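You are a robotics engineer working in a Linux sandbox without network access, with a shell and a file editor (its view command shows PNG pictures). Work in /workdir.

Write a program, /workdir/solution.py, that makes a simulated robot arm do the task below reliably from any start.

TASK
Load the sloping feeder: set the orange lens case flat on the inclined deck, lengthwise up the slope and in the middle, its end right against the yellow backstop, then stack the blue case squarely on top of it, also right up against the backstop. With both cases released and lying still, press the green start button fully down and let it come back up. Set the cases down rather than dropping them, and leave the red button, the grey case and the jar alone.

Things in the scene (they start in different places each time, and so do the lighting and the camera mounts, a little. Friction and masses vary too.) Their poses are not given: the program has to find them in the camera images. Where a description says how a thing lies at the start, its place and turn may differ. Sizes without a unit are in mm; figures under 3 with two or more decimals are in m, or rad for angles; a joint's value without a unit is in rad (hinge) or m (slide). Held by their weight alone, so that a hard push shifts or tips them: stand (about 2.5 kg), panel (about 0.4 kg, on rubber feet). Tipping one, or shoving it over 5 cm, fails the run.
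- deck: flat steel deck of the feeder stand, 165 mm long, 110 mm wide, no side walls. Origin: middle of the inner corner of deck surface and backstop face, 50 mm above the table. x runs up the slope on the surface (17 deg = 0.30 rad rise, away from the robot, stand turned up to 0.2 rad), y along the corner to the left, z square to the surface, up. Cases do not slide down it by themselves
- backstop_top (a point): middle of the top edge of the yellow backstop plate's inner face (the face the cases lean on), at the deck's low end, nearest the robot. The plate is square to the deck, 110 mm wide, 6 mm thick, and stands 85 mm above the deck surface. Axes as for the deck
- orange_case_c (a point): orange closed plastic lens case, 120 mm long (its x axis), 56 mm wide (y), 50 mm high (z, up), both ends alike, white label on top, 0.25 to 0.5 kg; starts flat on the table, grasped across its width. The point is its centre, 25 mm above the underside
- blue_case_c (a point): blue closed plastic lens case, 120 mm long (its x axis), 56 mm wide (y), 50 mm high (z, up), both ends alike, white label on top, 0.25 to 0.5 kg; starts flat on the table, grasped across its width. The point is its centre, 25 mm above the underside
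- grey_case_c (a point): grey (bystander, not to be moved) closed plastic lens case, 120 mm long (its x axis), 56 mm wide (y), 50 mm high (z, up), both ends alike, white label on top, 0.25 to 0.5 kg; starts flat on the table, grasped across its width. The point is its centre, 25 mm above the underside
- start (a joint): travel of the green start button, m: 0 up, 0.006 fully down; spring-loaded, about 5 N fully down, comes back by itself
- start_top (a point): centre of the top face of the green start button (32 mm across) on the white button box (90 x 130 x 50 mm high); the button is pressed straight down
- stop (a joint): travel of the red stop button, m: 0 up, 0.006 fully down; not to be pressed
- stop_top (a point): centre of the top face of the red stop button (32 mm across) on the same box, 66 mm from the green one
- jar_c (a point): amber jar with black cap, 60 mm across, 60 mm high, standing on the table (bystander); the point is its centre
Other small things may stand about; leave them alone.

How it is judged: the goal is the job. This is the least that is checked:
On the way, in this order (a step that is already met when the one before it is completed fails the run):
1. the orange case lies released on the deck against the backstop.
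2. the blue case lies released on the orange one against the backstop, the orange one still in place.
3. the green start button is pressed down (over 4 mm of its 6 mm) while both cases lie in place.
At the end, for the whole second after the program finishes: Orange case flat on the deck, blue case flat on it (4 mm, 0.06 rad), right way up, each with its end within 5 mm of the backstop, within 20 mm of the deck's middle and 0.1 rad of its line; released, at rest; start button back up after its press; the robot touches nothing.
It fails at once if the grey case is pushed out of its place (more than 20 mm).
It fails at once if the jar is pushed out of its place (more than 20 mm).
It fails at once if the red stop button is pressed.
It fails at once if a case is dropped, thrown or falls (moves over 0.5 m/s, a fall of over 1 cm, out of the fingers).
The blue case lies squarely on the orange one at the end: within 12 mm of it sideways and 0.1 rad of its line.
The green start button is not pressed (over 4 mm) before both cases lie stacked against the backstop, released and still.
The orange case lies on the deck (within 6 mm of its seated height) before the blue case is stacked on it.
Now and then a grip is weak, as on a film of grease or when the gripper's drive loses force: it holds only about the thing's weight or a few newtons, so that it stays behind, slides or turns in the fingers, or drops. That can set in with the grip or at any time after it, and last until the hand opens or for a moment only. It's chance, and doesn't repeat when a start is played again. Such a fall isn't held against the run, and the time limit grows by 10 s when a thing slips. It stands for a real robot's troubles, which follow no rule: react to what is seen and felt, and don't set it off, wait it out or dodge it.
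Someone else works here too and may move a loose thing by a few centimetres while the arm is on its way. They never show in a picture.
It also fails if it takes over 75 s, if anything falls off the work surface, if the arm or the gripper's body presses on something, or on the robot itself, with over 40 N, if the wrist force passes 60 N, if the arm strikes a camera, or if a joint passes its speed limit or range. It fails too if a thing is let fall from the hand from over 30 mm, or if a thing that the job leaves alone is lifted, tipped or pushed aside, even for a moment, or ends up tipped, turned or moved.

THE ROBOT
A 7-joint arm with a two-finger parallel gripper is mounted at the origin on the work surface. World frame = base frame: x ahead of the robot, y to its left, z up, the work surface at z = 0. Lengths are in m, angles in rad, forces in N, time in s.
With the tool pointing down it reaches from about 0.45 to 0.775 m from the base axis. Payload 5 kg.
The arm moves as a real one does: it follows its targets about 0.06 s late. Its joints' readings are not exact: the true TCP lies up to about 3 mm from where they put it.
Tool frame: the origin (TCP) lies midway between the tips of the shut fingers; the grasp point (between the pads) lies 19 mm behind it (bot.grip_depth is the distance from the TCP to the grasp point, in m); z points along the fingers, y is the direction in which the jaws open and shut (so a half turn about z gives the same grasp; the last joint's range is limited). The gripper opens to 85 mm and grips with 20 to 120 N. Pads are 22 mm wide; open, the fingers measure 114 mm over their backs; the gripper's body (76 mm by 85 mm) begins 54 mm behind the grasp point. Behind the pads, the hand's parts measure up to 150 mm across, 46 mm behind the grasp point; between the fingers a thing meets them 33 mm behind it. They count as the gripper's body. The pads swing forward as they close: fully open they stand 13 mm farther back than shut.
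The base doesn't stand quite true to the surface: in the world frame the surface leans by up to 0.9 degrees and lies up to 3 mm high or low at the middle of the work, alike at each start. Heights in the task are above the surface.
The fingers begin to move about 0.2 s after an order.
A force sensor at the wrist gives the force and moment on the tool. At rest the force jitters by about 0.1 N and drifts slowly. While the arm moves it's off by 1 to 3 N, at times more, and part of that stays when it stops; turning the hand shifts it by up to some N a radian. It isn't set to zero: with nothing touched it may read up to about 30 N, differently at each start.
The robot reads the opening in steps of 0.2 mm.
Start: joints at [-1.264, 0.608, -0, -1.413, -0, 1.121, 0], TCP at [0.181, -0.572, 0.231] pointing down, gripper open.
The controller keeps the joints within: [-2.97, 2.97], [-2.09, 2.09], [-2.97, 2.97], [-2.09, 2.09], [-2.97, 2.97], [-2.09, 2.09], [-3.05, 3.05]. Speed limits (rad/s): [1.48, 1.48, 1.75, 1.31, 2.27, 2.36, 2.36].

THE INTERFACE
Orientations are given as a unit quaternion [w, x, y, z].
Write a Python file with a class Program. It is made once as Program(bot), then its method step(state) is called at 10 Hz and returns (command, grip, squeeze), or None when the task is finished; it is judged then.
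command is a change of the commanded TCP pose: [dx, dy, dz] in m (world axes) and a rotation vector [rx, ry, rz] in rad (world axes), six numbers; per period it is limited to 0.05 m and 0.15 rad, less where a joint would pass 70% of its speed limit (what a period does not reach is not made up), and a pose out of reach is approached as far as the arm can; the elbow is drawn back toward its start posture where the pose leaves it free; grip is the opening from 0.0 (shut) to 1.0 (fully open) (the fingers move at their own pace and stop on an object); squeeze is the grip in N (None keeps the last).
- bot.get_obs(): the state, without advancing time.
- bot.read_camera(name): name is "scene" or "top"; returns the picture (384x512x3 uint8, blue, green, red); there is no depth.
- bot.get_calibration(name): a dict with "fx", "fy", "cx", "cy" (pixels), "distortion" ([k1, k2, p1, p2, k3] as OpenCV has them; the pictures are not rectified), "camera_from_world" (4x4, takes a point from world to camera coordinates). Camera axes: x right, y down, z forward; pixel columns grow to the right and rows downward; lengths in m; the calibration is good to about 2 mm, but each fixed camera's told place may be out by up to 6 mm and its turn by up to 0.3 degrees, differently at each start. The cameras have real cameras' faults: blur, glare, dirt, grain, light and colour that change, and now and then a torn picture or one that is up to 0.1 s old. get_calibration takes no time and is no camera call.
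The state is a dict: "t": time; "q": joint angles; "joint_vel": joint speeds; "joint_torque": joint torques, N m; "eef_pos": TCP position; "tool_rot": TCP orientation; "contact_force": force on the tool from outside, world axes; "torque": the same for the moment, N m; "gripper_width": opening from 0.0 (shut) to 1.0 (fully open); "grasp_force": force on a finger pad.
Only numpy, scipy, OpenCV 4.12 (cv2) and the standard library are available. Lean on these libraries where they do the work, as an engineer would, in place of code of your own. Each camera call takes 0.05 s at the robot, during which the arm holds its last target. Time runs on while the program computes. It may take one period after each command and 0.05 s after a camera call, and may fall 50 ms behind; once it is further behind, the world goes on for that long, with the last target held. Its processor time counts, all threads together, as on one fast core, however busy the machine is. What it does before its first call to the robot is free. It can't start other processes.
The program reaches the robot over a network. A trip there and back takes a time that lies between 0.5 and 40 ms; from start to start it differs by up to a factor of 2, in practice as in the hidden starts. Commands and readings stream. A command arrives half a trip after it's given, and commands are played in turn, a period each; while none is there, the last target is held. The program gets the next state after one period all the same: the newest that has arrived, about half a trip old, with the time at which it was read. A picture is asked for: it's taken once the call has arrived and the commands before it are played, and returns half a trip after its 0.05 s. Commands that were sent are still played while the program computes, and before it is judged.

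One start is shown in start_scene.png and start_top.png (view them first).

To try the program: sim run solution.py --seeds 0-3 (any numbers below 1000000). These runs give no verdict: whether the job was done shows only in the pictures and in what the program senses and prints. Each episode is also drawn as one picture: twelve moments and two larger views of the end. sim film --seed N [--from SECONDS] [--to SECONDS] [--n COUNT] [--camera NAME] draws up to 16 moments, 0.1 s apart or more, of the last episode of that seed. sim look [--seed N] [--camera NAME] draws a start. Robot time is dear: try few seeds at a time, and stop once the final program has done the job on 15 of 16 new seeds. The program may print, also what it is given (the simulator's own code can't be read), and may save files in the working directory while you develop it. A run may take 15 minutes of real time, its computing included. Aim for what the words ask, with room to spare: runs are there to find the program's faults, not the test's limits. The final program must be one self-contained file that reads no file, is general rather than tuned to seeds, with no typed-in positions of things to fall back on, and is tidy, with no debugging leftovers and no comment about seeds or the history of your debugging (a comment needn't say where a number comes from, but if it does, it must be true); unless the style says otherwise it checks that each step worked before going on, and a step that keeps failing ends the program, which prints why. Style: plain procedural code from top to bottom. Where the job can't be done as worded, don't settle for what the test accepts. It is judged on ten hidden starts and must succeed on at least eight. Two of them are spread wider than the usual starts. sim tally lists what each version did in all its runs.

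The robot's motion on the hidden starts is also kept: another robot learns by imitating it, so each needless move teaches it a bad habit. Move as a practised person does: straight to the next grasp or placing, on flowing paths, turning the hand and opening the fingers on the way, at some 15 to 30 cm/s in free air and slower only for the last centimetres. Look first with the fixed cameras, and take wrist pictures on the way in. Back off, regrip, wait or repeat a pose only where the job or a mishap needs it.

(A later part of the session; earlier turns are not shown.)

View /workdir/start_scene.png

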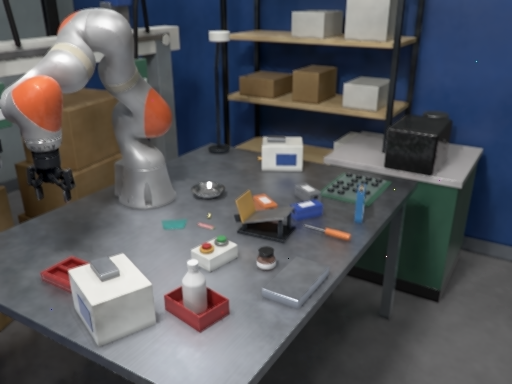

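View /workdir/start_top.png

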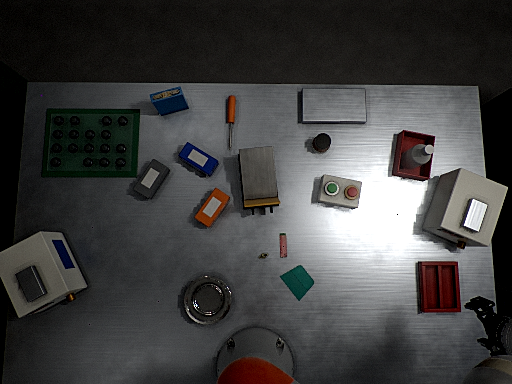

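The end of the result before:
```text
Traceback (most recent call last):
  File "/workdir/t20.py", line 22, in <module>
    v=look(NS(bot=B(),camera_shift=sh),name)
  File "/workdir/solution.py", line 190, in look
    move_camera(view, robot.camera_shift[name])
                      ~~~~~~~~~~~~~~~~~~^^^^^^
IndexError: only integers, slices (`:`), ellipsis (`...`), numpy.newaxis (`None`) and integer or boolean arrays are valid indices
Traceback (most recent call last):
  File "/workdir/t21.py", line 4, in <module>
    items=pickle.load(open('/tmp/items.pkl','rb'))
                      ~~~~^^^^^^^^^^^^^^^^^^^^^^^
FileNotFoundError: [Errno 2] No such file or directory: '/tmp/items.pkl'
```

```bash
cd /workdir && sed -i 's/        key=(who/        if not isinstance(sh,dict): continue\n        key=(who/' t20.py && python3 t20.py && python3 t21.py
```

```text
93
006 7.6 measure_grip orange [ -1   7 -12  96   0   7 -10  96]
006 9.9 check_stack orange [-1  8 82 92 -2  8 74 92]
006 17.3 measure_grip blue [-2 10 37 96 -1 10 41 96]
006 19.5 check_stack orange [ 1  7 21 96  3  7 22 96]
006 19.5 check_stack blue [ 3  9  9 93  6 10  4 93]
007 13.2 measure_grip orange [ -1   3  -7  96  -3   2 -16  97]
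007 15.7 check_stack orange [ 1  2  4 95 -1  1 -6 97]
007 21.2 measure_grip blue [ 2  8 63 93 -3  8 56 96]
007 23.7 check_stack orange [ 1  0 11 96 -1  0  3 97]
007 23.7 check_stack blue [  5  11 -19  91  -3   9  -8  94]
008 7.5 measure_grip orange [10  4 15 97  9  4 10 97]
008 20.8 measure_grip blue [ -6   9 115  95  -7   9 109  95]
009 7.3 measure_grip orange [-22   4 -40  98 -22   4 -41  98]
009 23.6 measure_grip blue [-22   8  48  97 -23   8  45  98]
009 33.6 measure_grip blue [-13   5  50  96 -13   5  49  96]
009 43.3 measure_grip blue [-12   6  58  95 -13   6  58  95]
012 9.1 measure_grip orange [-2  5 35 97 -3  5 29 98]
012 11.9 check_stack orange [ 2  4 91 91 -2  3 38 96]
012 17.1 measure_grip blue [  0   8 125  93  -4   7  96  97]
012 19.9 check_stack orange [ 2  3 99 89 -2  1 38 96]
012 19.9 check_stack blue [ 4 10 31 90 -2  9 39 94]
013 7.4 measure_grip orange [-10   1 -29  91 -10   1 -28  91]
013 11.0 check_stack orange [-5  4 10 95 -4  4 17 95]
013 18.8 measure_grip blue [ 0  6 58 97  0  6 60 97]
013 21.5 check_stack orange [-4  3 -7 96 -2  3 -7 97]
013 21.5 check_stack blue [ 0  9 -5 94  0  9 -3 94]
014 7.4 measure_grip orange [-17   1  -8  97 -17   1 -12  97]
014 10.0 check_stack orange [-10   0  32  96  -9   0  39  96]
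014 17.6 measure_grip blue [-16   7  82  97 -17   7  78  97]
014 20.5 check_stack orange [-10   0  13  96  -8   1  23  97]
014 20.5 check_stack blue [-5  6 -3 95 -6  6 -5 95]
015 10.4 measure_grip orange [-13   5   5  92 -12   5   3  92]
015 13.4 check_stack orange [ -5   3 -40  91  -5   3 -41  91]
015 19.4 measure_grip blue [-4 12 74 95 -4 12 74 95]
015 22.0 check_stack orange [ -3   4 -49  96   0   4 -45  96]
015 22.0 check_stack blue [-1 11 28 87 -1 11 28 87]
016 8.5 measure_grip orange [ -5   6 -16  95  -3   6  -4  96]
016 11.1 check_stack orange [-3  4 31 95 -2  4 35 95]
016 17.0 measure_grip blue [ 1 10 46 94  5 10 43 95]
016 19.6 check_stack orange [ -2   4 -24  97   1   5 -16  98]
016 19.6 check_stack blue [ 1 12 30 91 -1 12 38 91]
017 12.4 measure_grip orange [-11   5 -20  96 -10   6 -12  97]
017 15.1 check_stack orange [-5  1 -6 97 -3  1  1 98]
017 20.9 measure_grip blue [-3  4  6 95 -2  4 14 96]
017 23.6 check_stack orange [ -5   0 -18  97  -3   0  -8  99]
017 23.6 check_stack blue [ -2   9 -16  94   0   9 -12  94]
018 8.6 measure_grip orange [-17   2 -40  94 -17   2 -40  94]
018 12.8 check_stack orange [-12  -2  11  96 -12  -2  13  96]
019 7.7 measure_grip orange [ -7   5 -24  96  -6   5 -20  96]
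019 10.5 check_stack orange [-3  5 44 96 -2  5 49 96]
019 28.6 measure_grip blue [ 0  8 10 97  2  8 12 97]
019 31.4 check_stack orange [-1  4 11 96  1  5 20 97]
019 31.4 check_stack blue [  4  10 -16  95   5  10 -13  95]
020 9.2 measure_grip orange [ -1  -3 -56  97  -1  -3 -54  97]
020 12.7 check_stack orange [-1  3 -6 96 -1  3 -6 96]
020 23.0 measure_grip blue [-1  8 72 96 -1  8 71 96]
020 25.7 check_stack orange [-1  3 -2 97  0  3  2 97]
020 25.7 check_stack blue [-1 12 25 94 -1 12 24 94]
021 7.9 measure_grip orange [-3 -3  2 96  0 -2 12 97]
021 12.2 check_stack orange [ -3   0 -26  97  -1   0 -13  98]
021 29.8 measure_grip blue [-6  4 44 96 -3  5 52 98]
021 32.6 check_stack orange [ -3   0 -15  97   0   1  -4  99]
021 32.6 check_stack blue [-2  9 23 94  1 10 26 95]
022 11.5 measure_grip orange [ -2   0 -28  96  -3   0 -34  97]
022 13.9 check_stack orange [ -1   0   7  92  -4   0 -14  94]
022 19.0 measure_grip blue [ -1   7 101  94  -5   7  89  95]
022 21.6 check_stack orange [-2  0 44 93 -5 -1 20 96]
022 21.6 check_stack blue [ 1 10 28 92 -3  9 23 94]
024 10.1 measure_grip orange [-6  2 -1 96 -4  2  7 98]
024 13.3 check_stack orange [-3  0  7 94 -1  1 14 96]
024 21.6 measure_grip blue [-4  7 50 95 -1  7 56 96]
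024 24.3 check_stack orange [-3 -1  0 97 -1  0  9 99]
024 24.3 check_stack blue [-2  8 13 95 -1  8 15 95]
025 9.9 measure_grip orange [-5  6 30 97 -6  6 23 98]
025 12.7 check_stack orange [-1  0 13 93 -3 -1 -6 96]
025 18.2 measure_grip blue [ -1   7 108  96  -2   7  98  97]
025 21.1 check_stack orange [-1  0 32 94 -3 -1 19 97]
025 21.1 check_stack blue [ 1  9 22 91 -4  8 24 95]
026 8.3 measure_grip orange [-13  -2 -10  94  -9  -1   2  97]
026 11.1 check_stack orange [-14  -2  34  93  -9  -1  41  95]
026 16.8 measure_grip blue [-6  7 56 93 -1  7 70 98]
026 19.7 check_stack orange [-13  -2  33  94  -8  -2  46  97]
026 19.7 check_stack blue [-7  7  0 91 -1  7  7 96]
028 8.8 measure_grip orange [ -4   8 -44  96  -2   8 -32  96]
028 11.5 check_stack orange [-3  3  7 95 -1  3 14 96]
028 18.0 measure_grip blue [ 2 10 75 92  6 10 80 95]
028 20.8 check_stack orange [ -3   3 -40  96  -2   3 -34  97]
028 20.8 check_stack blue [ 0 12 51 89  5 12 80 90]
029 10.0 measure_grip orange [ -5   6  -3  93  -7   5 -22  96]
029 12.6 check_stack orange [  0   7 181  86  -5   5 125  91]
029 20.7 measure_grip blue [  3   7 115  90  -3   6  74  96]
029 23.4 check_stack orange [  6   9 252  87   0   7 157  94]
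029 23.4 check_stack blue [ 5  9 14 89 -1  8 16 94]
check_stack orange 35 [-3.1  2.2 23.9 94.5 -2.8  2.1 17.6 96.1] [ 4.2  2.8 58.3  2.9  3.1  2.6 39.8  1.9]
check_stack blue 17 [ 0.3  9.7 12.7 92.  -0.4  9.4 16.6 93.6] [ 3.3  1.8 19.4  2.3  3.2  1.7 22.7  2.2]
measure_grip orange 17 [-4.7  3.3 -9.6 95.3 -4.2  3.3 -8.6 96.3] [ 5.4  3.3 23.1  1.7  4.8  3.2 21.4  1.7]
measure_grip blue 19 [-2.7  7.6 66.5 94.6 -2.4  7.5 63.3 96.1] [ 4.3  2.  33.   1.8  4.7  2.  25.3  0.9]
```

```bash
cd /workdir && cp solution.py sol_old.py && python3 - <<'E'
s=open('solution.py').read()
def rep(a,b):
    global s
    assert s.count(a)==1,a
    s=s.replace(a,b)
rep('''covers: in all, and on the top face alone."""''','''covers: in all, on a case's top and on its visible end."""''')
rep('''    solid, face, label = [cover(part) for part in shape] + [0 * u] * (3 - len(shape))
    return solid - label, face - label
''','''    if shape is not CASE_SHAPE:
        return cover(shape[0]), 0 * u, 0 * u
    solid, top, label = map(cover, shape)
    ahead = (view.eye - T[:3, 3]) @ T[:3, 0]
    end = cover(shape[0][shape[0][:, 0] * ahead > 0]) if abs(ahead) > 0.2 else 0 * u
    return solid - label, top - label, end
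''')
rep('''    """The rendered shape, its top face washed out by glare as far as the picture shows it to be."""
    whole, face = render(view, shape, T, u, v)
    strength, extra, _ = np.linalg.lstsq(np.column_stack([whole, face, np.ones(len(u))]), seen, rcond=None)[0]
    return normalised(whole + np.clip(extra / max(strength, 1e-6), -0.8, 0.5) * face)
''','''    """The rendered shape, its top and end as much washed out or lit up as the picture shows them to be."""
    whole, top, end = render(view, shape, T, u, v)
    gains = np.linalg.lstsq(np.column_stack([whole, top, end, np.ones(len(u))]), seen, rcond=None)[0]
    on_top, on_end = np.clip(gains[1:3] / max(gains[0], 1e-6), [-0.8, -0.5], [0.5, 1.5])
    return normalised(whole + on_top * top + on_end * end)
''')
rep("template, _ = render(view, shape, place(np.array([0, 0, turn])[:size]), u + u0, v + v0)","template = render(view, shape, place(np.array([0, 0, turn])[:size]), u + u0, v + v0)[0]")
rep("abs(p[2]) < 0.18","abs(p[2]) < 0.22")
open('solution.py','w').write(s)
print([(i+1,len(l)) for i,l in enumerate(s.split('\n')) if len(l)>120])
E
cat t11.py; echo ------; cat t12.py
```

```text
[]
exec(open('off.py').read().split('W={}')[0])
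S.find_base=lambda t: np.zeros(3)
f0=S.fit; log=[]
def f(*a,**k):
    r=f0(*a,**k); log.append((a[1],round(r[1],2))); return r
S.fit=f; M=[];tiles=[]
for i in range(160):
    r=Program(B(i)).robot; r.state=d['st']; log.clear()
    try: w=survey(r)
    except Mishap as e: print(i,'MISHAP',e,log); continue
    if min(m for c,m in log)<.82: print(i,log)
    if i>=100:
        top=look(r,'top'); im=cv2.imread('looks/top_%d.png'%i); big=cv2.resize(im,None,fx=1,fy=1)
        for k,P in (('deck',corners([0,-.055,0],[.165,.055,0])),('grey',CASE_SHAPE[1]),('orange',CASE_SHAPE[1]),('blue',CASE_SHAPE[1]),('button',BUTTON_SHAPE[0]*1.6)):
            cv2.polylines(big,[cv2.convexHull((project(top,transform(w[k],P))*16).astype('i4'))],True,(255,0,255),1,cv2.LINE_AA,4)
        tiles.append(big[110:280,95:415])
cv2.imwrite('v0.png',np.vstack([np.hstack(tiles[i:i+6]) for i in range(0,len(tiles)//6*6,6)]))
D=pickle.load(open('data/run018.pkl','rb'))
for im in D['pics'][0][1]:
    b=B(0);b.read_camera=lambda n: im if n=='top' else D['pics'][1][1][0]; b.get_calibration=lambda n:D['pics'][n=='scene'][2]
    r=Program(b).robot;log.clear(); T=find_deck(look(r,'top'),look(r,'scene')); print(T[:3,3],heading(T),log)
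------
exec(open('off.py').read().split('W={}')[0])
S.find_base=lambda t: np.zeros(3)
for i in range(160):
    r=Program(B(i)).robot; r.state=d['st']; r.target=tool_pose(r.state); w=survey(r); o=[]
    for lv,c in enumerate(STACK):
        try: g,op,held=choose_grasp(r,w,c,lv)
        except Failure as e: o.append(str(e)); continue
        room=clearance(g,hand_points(op),obstacles(w,(c,))); inside=(op-.056)/2-abs((np.linalg.inv(w[c])@g)[1,3])
        end=seat_pose(w,lv)@pose((.025,0,.032))@np.linalg.inv(held)
        pts=np.vstack([hand_points(.056),transform(held,edge_points(-CASE/2,CASE/2))])
        pb=route(g,end,pts,obstacles(w,(c,)),.08,.01,.023); q=np.abs(joint_angles(pb))
        if min(room,inside)<.012 or q[:,2].max()>2.02 or q[:,2].min()<.55 or pb[:,2,3].max()>.21: o.append('%s op %.0f room %.0f in %.0f along %.0f q4 %.2f %.2f h %.0f'%(c,op*1e3,room*1e3,inside*1e3,np.linalg.inv(held)[0,3]*1e3,q[:,2].min(),q[:,2].max(),pb[:,2,3].max()*1e3))
        w[c]=seat_pose(w,lv)
    rm=clearance(w['button']@pose(yaw=heading(w['deck']),roll=np.pi),hand_points(0),obstacles(w))
    if rm<.02: o.append('button room %.0f'%(rm*1e3))
    if o: print(i,o)
```

```bash
cd /workdir && cat > t22.py <<'E'
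exec(open('off.py').read().split('W={}')[0])
import sol_old as O
rng=np.random.default_rng(0)
R={S:[],O:[]}; dif=[]
for i in range(160):
    ws=[]; a=rng.uniform(0,6.28); sh=.028*np.array([np.cos(a),np.sin(a)])
    for M in (O,S):
        M.find_base=lambda t: np.zeros(3)
        r=M.Program(B(i)).robot; r.state=d['st']; w=M.survey(r); ws.append(w)
        for c in STACK:
            boxes=M.obstacles(w,(c,))
            p0,m0,v0=M.fit([r.reference],c,M.CASE_SHAPE,M.slid(w[c]),(0,0,0),boxes)
            p,m,v=M.track(r.reference,c,M.CASE_SHAPE,M.slid(M.slid(w[c])(-sh)),boxes,np.linspace(-.4,.4,3))
            R[M].append([*p0*1e3,m0,v0,*(p-p0-[*sh,0])*1e3,m])
    for c in STACK:
        E=np.linalg.inv(ws[0][c])@ws[1][c]; dif.append([*E[:2,3]*1e3,E[1,0]*1e3])
np.set_printoptions(precision=2,suppress=True,linewidth=200)
print('top diff',np.abs(dif).mean(0),np.abs(dif).max(0))
for M in (O,S):
    a=np.array(R[M]); a=a[a[:,4]>.3]; print(M.__name__,len(a),'\n',a.mean(0),'\n',a.std(0),'\n',np.percentile(np.abs(a),98,axis=0),(np.hypot(a[:,5],a[:,6])>5).sum(),np.percentile(a[:,3],2))
E
python3 t22.py
```

```text
top diff [0.31 0.06 0.98] [ 2.99  1.52 22.49]
sol_old 313 
 [-0.38  0.02  4.61  0.93  0.88 -0.02  0.21  5.06  0.92] 
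 [ 9.96  9.27 61.43  0.04  0.17  3.2   2.59 51.31  0.04] 
 [ 24.2   23.23 161.47   0.97   1.     9.46   5.96 184.3    0.96] 29 0.8075169726652213
solution 313 
 [-0.46  0.04  4.09  0.93  0.88 -0.37  0.51  0.09  0.92] 
 [10.02  9.25 49.53  0.03  0.17  6.05  3.29 68.68  0.04] 
 [ 24.11  23.63 117.74   0.98   1.     9.67   6.68 195.15   0.97] 37 0.8290289660981728
```

```bash
cd /workdir && python3 - <<'E'
s=open('solution.py').read()
def rep(a,b):
    global s
    assert s.count(a)==1,a
    s=s.replace(a,b)
rep('''on a case's top and on its visible end."""''','''on a case's top and on its end."""''')
rep('''    if shape is not CASE_SHAPE:
        return cover(shape[0]), 0 * u, 0 * u
    solid, top, label = map(cover, shape)
    ahead = (view.eye - T[:3, 3]) @ T[:3, 0]
    end = cover(shape[0][shape[0][:, 0] * ahead > 0]) if abs(ahead) > 0.2 else 0 * u
''','''    solid, top, label, end = [cover(part) for part in shape] + [0 * u] * (4 - len(shape))
''')
rep('''PLATE_SHAPE = [''','''# At the feeder the hand shades a case's side but not its upper end, so that face is listed too.
LOADED_SHAPE = [*CASE_SHAPE, CASE_SHAPE[0][4:]]
PLATE_SHAPE = [''')
rep("track(scene, colour, CASE_SHAPE, slipped(","track(scene, colour, LOADED_SHAPE, slipped(")
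rep("fit([scene], colour, CASE_SHAPE, slipped(","fit([scene], colour, LOADED_SHAPE, slipped(")
open('solution.py','w').write(s)
E
python3 - <<'E'
import pickle,numpy as np,sys
sys.path.insert(0,'/workdir')
import solution as S, sol_old as O
print(S.LOADED_SHAPE[3])
items=pickle.load(open('/tmp/items.pkl','rb'))
rng=np.random.default_rng(1); R={S:[],O:[]}
for run,t,who,col,v,T0,r,boxes in items:
    if who!='measure_grip': continue
    for k in range(5):
        off=np.array([0,0,0]) if k==0 else rng.uniform([-.01,-.02,-.8],[.01,.005,.8])
        for M,sh in ((O,O.CASE_SHAPE),(S,S.LOADED_SHAPE)):
            T1=T0@np.linalg.inv(M.slipped(np.eye(4))(off))
            p,m,_=M.track(v,col,sh,M.slipped(T1),[],np.linspace(-.9,.9,7))
            E=np.linalg.inv(T0)@M.slipped(T1)(p); R[M].append([E[0,3]*1e3,E[2,3]*1e3,E[0,2]*1e3,m*100])
for M in (O,S):
    a=np.array(R[M]); print(M.__name__,a.mean(0).round(1),a.std(0).round(1),np.abs(a).max(0).round(),a[:,3].min())
E
python3 t22.py
```

```text
[[ 0.06  -0.028 -0.025]
 [ 0.06  -0.028  0.025]
 [ 0.06   0.028 -0.025]
 [ 0.06   0.028  0.025]]
sol_old [-5.5  5.5 29.8 93.2] [ 6.8  3.6 96.7  4.2] [ 22.  13. 424.  98.] 67.02492967051906
solution [-5.   5.2 18.9 94.5] [ 6.7  3.7 81.   3.7] [ 22.  12. 335.  98.] 69.07678789658807
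top diff [0. 0. 0.] [0. 0. 0.]
sol_old 313 
 [-0.38  0.02  4.61  0.93  0.88 -0.02  0.21  5.06  0.92] 
 [ 9.96  9.27 61.43  0.04  0.17  3.2   2.59 51.31  0.04] 
 [ 24.2   23.23 161.47   0.97   1.     9.46   5.96 184.3    0.96] 29 0.8075169726652213
solution 313 
 [-0.38  0.02  4.61  0.93  0.88 -0.02  0.21  5.06  0.92] 
 [ 9.96  9.27 61.43  0.04  0.17  3.2   2.59 51.31  0.04] 
 [ 24.2   23.23 161.47   0.97   1.     9.46   5.96 184.3    0.96] 29 0.8075169726652213
```

```bash
cd /workdir && md5sum solution.py && sim run solution.py --seeds 2000-2003
```

```text
b771b94a7cb764030fbe863882917964  solution.py
seed 2000: ran (28.87 s, 0.51 s of it while the program computed)
  peaks (forces smoothed over 0.04 s; joint_speed as a share of its limit): {'wrist_N': 23.41, 'joint_speed': 0.48}; upsets: ['orange_case was moved 18 mm at 3.2 s']
  printed:
    the orange case is no longer where it was; trying again
    both cases are loaded and the start button has been pressed
seed 2001: ran (25.96 s, 0.45 s of it while the program computed)
  peaks (forces smoothed over 0.04 s; joint_speed as a share of its limit): {'wrist_N': 30.18, 'joint_speed': 0.58}
  printed:
    both cases are loaded and the start button has been pressed
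seed 2002: ran (27.17 s, 0.46 s of it while the program computed)
  peaks (forces smoothed over 0.04 s; joint_speed as a share of its limit): {'wrist_N': 17.37, 'joint_speed': 0.42}
  printed:
    the feeder has been moved
    both cases are loaded and the start button has been pressed
seed 2003: ran (26.84 s, 0.47 s of it while the program computed)
  peaks (forces smoothed over 0.04 s; joint_speed as a share of its limit): {'wrist_N': 29.93, 'joint_speed': 0.53}
  printed:
    the orange case has been moved by 12 mm; following it
    both cases are loaded and the start button has been pressed
seed 2000 drawn, picture: /workdir/pics/film_38_2000.png
seed 2001 drawn, picture: /workdir/pics/film_38_2001.png
seed 2002 drawn, picture: /workdir/pics/film_38_2002.png
seed 2003 drawn, picture: /workdir/pics/film_38_2003.png
4 run
```

View /workdir/pics/film_38_2002.png

View /workdir/pics/film_38_2003.png

View /workdir/pics/film_38_2000.png

View /workdir/pics/film_38_2001.png

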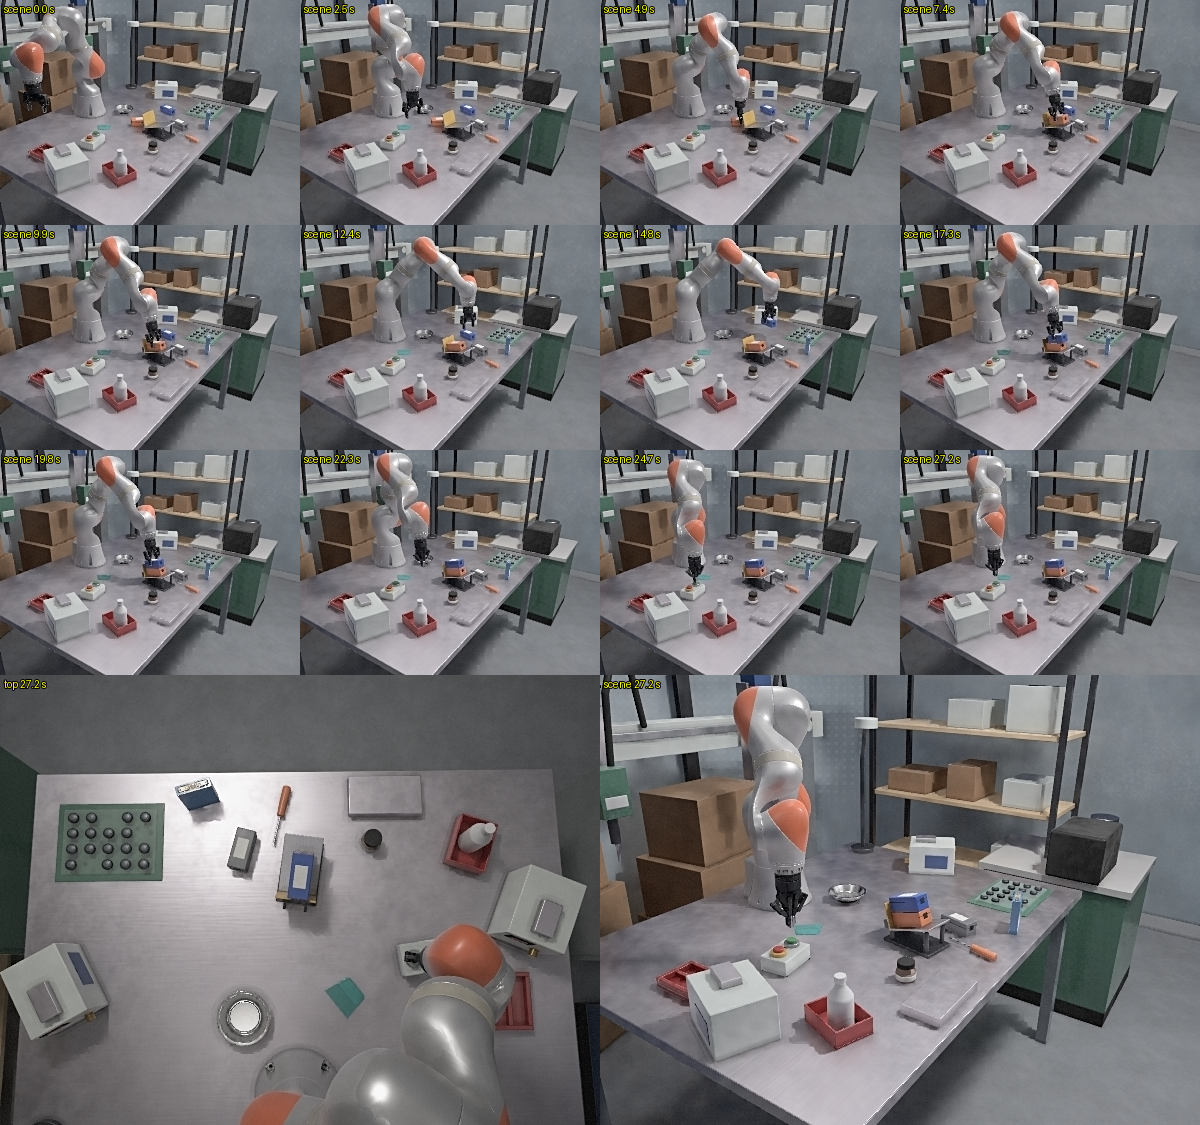

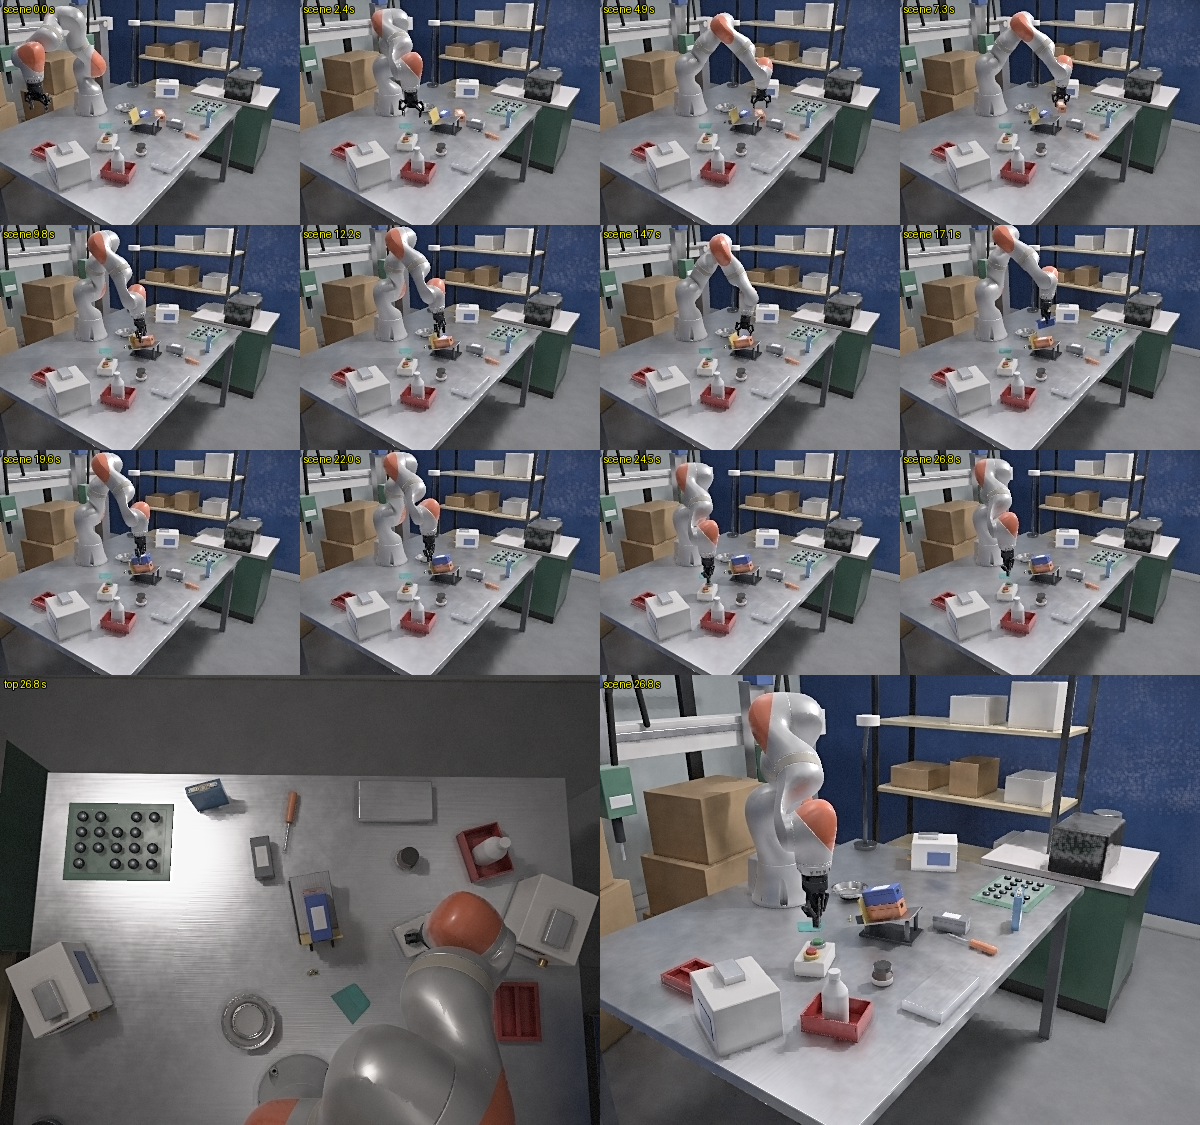

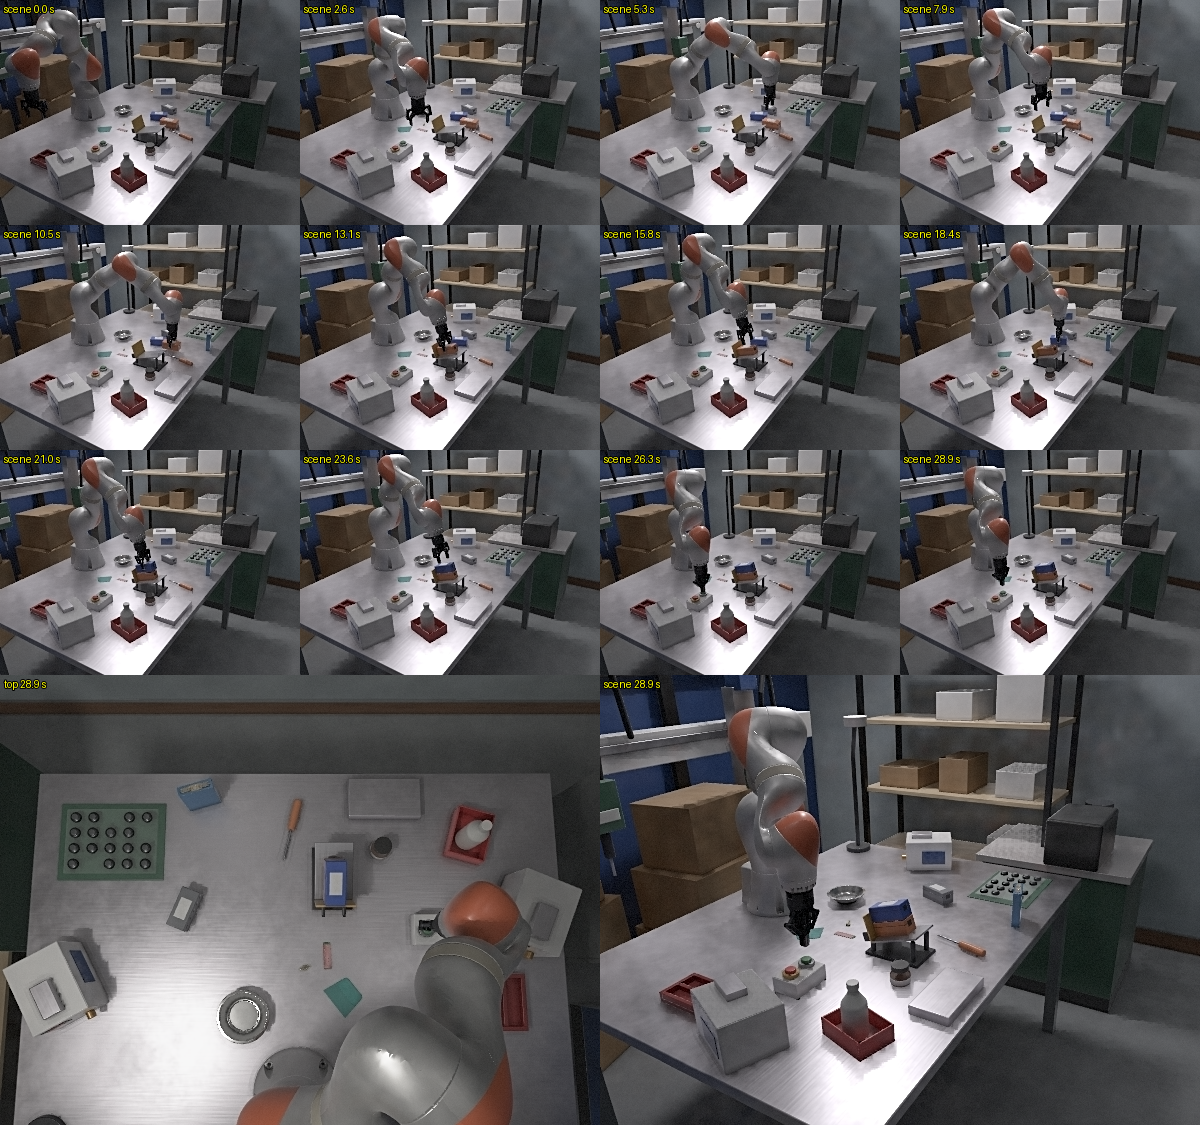

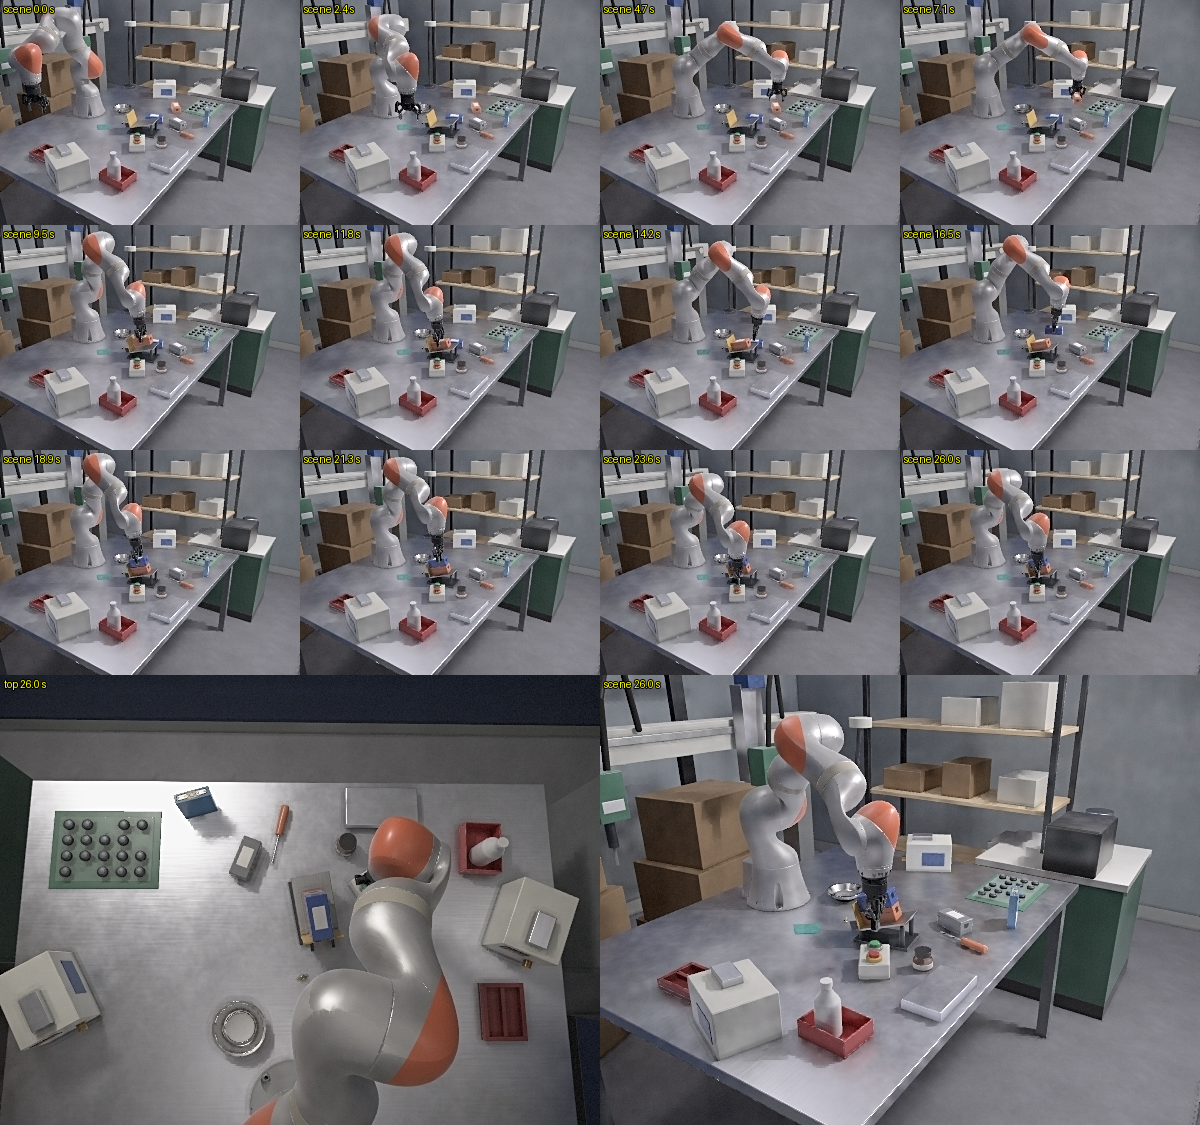

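```bash
cd /workdir && sh mkdev.sh; for s in 2002-2003 2000; do sim run dev.py --seeds $s | grep -v -e survey -e find_deck -e find_button; done
```

```text
seed 2002: ran (27.32 s, 0.53 s of it while the program computed)
  peaks (forces smoothed over 0.04 s; joint_speed as a share of its limit): {'wrist_N': 17.36, 'joint_speed': 0.42}
  printed:
    {'top': array([1.8, 2.9, 0. ]), 'scene': array([-4.9, -0.2,  5.7])}
    4.0 confirm_case orange [  2.   4. -53.] m 0.94 vis 0.58
    4.0 confirm_case orange [  2.   0. -84.] m 0.92 vis 0.56
    7.1 measure_grip orange [-2.  8. 46.] m 0.98 vis 0.69
    7.1 check_deck yellow [ 13. -10.] m 0.83 vis 0.50
    the feeder has been moved
    8.6 creep [-0.8  0.1 -0.6] went 10.7 [-1.6 -0.5 10.5]
    10.0 creep [-0.9  0.1 -0.3] went 14.4 [ 5.  -0.8  2.8]
    10.5 creep [ 0.3 -0.  -1. ] went 1.8 [-7.9  0.3 16.5]
    10.9 check_stack orange [-12.   6.   3.] m 0.96 vis 0.78
    13.2 confirm_case blue [  4.  -5. -26.] m 0.94 vis 1.00
    13.3 confirm_case blue [  3.  -4. -30.] m 0.95 vis 0.97
    16.7 measure_grip blue [ 4.  9. 77.] m 0.96 vis 0.70
    16.7 check_deck yellow [-17.  16.] m 0.91 vis 0.37
    18.1 creep [-0.8  0.1 -0.6] went 9.5 [-0.  -0.6 10.8]
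    19.8 creep [-0.9  0.1 -0.3] went 18.4 [ 5.9 -0.6  2.8]
    20.3 creep [ 0.3 -0.  -1. ] went 1.8 [-7.4  0.7 17.7]
    20.7 check_stack orange [-11.   6.  10.] m 0.97 vis 0.69
    20.7 check_stack blue [-11.  16.  31.] m 0.93 vis 0.81
    23.2 press_start green [-2.  3.] m 0.97 vis 1.00
    both cases are loaded and the start button has been pressed
    done at 25.7
    FINAL blue gap,y,yaw [-0.2 -5.4  4.2] 0.97 1.00
    saved 30
seed 2003: ran (27.11 s, 0.53 s of it while the program computed)
  peaks (forces smoothed over 0.04 s; joint_speed as a share of its limit): {'wrist_N': 33.35, 'joint_speed': 0.53}
  printed:
    {'top': array([-3.4,  2.2,  0. ]), 'scene': array([-0.7, -0.3,  0.4])}
    4.6 confirm_case orange [ 10.  -6. -64.] m 0.88 vis 0.57
    4.7 confirm_case orange [ 22.  -7. -43.] m 0.88 vis 0.57
    4.7 confirm_case orange [ 23.  -8. -43.] m 0.90 vis 0.61
    4.7 confirm_case orange [ 22.  -8. -49.] m 0.88 vis 0.57
    4.7 confirm_case orange [ -72.   19. -444.] m 0.87 vis 0.25
    the orange case has been moved by 13 mm; following it
    6.2 creep [-0. -0. -1.] went 6.4 None
    8.8 measure_grip orange [20. 10. 30.] m 0.95 vis 0.68
    8.8 check_deck yellow [-2.  4.] m 0.90 vis 0.81
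    10.5 creep [-0.8 -0.2 -0.6] went 13.0 None
    10.7 creep [-0.9 -0.2 -0.3] went -0.3 [6.4 2.  4.9]
    11.3 creep [ 0.3  0.1 -1. ] went 2.2 [-12.3   1.1  37. ]
    11.7 check_stack orange [ 5.  4. 15.] m 0.96 vis 0.72
    13.7 confirm_case blue [18. 10. -6.] m 0.95 vis 0.11
    13.7 confirm_case blue [17.  3. 97.] m 0.81 vis 0.10
    13.7 confirm_case blue [ 2. -4.  0.] m 0.00 vis 0.09
    15.0 creep [-0. -0. -1.] went 6.4 None
    18.0 measure_grip blue [ 4.  8. 56.] m 0.96 vis 0.70
    18.0 check_deck yellow [-8.  8.] m 0.98 vis 0.38
    18.0 check_deck yellow [-8.  8.] m 0.98 vis 0.38
    19.6 creep [-0.8 -0.2 -0.6] went 13.0 None
    19.9 creep [-0.9 -0.2 -0.3] went 2.7 [4.8 2.3 4.1]
    20.6 creep [ 0.3  0.1 -1. ] went 2.4 [-10.    0.3  18.7]
    20.9 check_stack orange [ 4.  3. 19.] m 0.98 vis 0.67
    20.9 check_stack blue [ 3. 13.  1.] m 0.95 vis 0.70
    23.0 press_start green [-5.  7.] m 0.98 vis 1.00
    both cases are loaded and the start button has been pressed
    done at 25.5
    FINAL blue gap,y,yaw [-1.9 -0.8 -4.8] 0.96 1.00
    saved 31
seed 2002 drawn, picture: /workdir/pics/film_40_2002.png
seed 2003 drawn, picture: /workdir/pics/film_40_2003.png
2 run
seed 2000: ran (29.42 s, 0.7 s of it while the program computed)
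  peaks (forces smoothed over 0.04 s; joint_speed as a share of its limit): {'wrist_N': 23.84, 'joint_speed': 0.48}; upsets: ['orange_case was moved 18 mm at 3.3 s']
  printed:
    {'top': array([-0. , -1.4,  0. ]), 'scene': array([ 4.9,  2.2, -1.6])}
    4.6 confirm_case orange [ 4. -5. 97.] m 0.95 vis 0.86
    4.6 confirm_case orange [  17.   -0. -207.] m 0.91 vis 0.81
    4.6 confirm_case orange [ 21.  -7. 231.] m 0.92 vis 0.83
    4.7 confirm_case orange [  18.   -0. -188.] m 0.91 vis 0.81
    4.7 confirm_case orange [ 21.  -7. 204.] m 0.92 vis 0.83
    4.9 confirm_case orange [  18.   -1. -185.] m 0.91 vis 0.81
    4.9 confirm_case orange [ 21.  -8. 202.] m 0.92 vis 0.83
    5.0 confirm_case orange [  18.   -0. -194.] m 0.91 vis 0.81
    5.0 confirm_case orange [ 21.  -8. 199.] m 0.92 vis 0.83
    the orange case is no longer where it was; trying again
    7.4 find_case_again orange [ 2. -0. 75.] m 0.96 vis 1.00
    7.4 find_case_again orange [ 2. -0. 73.] m 0.98 vis 1.00
    9.4 confirm_case orange [ 3. -4. 86.] m 0.94 vis 0.88
    9.5 confirm_case orange [ 3. -5. 90.] m 0.92 vis 0.83
    9.5 confirm_case orange [   1.   -0. -287.] m 0.91 vis 0.83
    12.2 measure_grip orange [-11.  -2. -63.] m 0.75 vis 0.69
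    12.3 measure_grip orange [-10.  -2. -73.] m 0.76 vis 0.68
    12.3 check_deck yellow [-2.  0.] m 0.67 vis 0.55
    12.3 check_deck yellow [ 4. 66.] m 0.00 vis 0.01
    13.7 creep [-0.8  0.  -0.6] went 10.0 [5.9 0.2 4.1]
    14.8 creep [ 0.3 -0.  -1. ] went 5.5 [-4.5  0.3  6.8]
    15.2 check_stack orange [-14.  15. 370.] m 0.67 vis 0.71
    15.2 check_stack orange [-19.  11. 160.] m 0.68 vis 0.73
    15.3 check_stack orange [-17.  12. 224.] m 0.69 vis 0.74
    15.3 check_stack orange [-18.  12. 220.] m 0.69 vis 0.74
    17.3 confirm_case blue [  3.  -5. 101.] m 0.96 vis 0.73
    17.4 confirm_case blue [ 3. -3. 65.] m 0.96 vis 0.71
    20.5 measure_grip blue [ 2.  6. 89.] m 0.95 vis 0.69
    20.5 check_deck yellow [-6.  4.] m 0.74 vis 0.35
    20.5 check_deck yellow [24. 40.] m 0.00 vis 0.01
    22.1 creep [-0.8  0.  -0.6] went 12.1 [ 4.  -0.2  3. ]
    22.8 creep [ 0.3 -0.  -1. ] went 2.8 [-10.9   1.2  24.2]
    23.1 check_stack orange [ 9. 10. -1.] m 0.75 vis 0.68
    23.1 check_stack blue [ 3.  4. -3.] m 0.92 vis 0.71
    25.3 press_start green [ 3. -3.] m 0.97 vis 1.00
    both cases are loaded and the start button has been pressed
    done at 27.8
    FINAL blue gap,y,yaw [-0.2  1.2 -2.3] 0.97 1.00
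    saved 32
seed 2000 drawn, picture: /workdir/pics/film_41_2000.png
1 run
```

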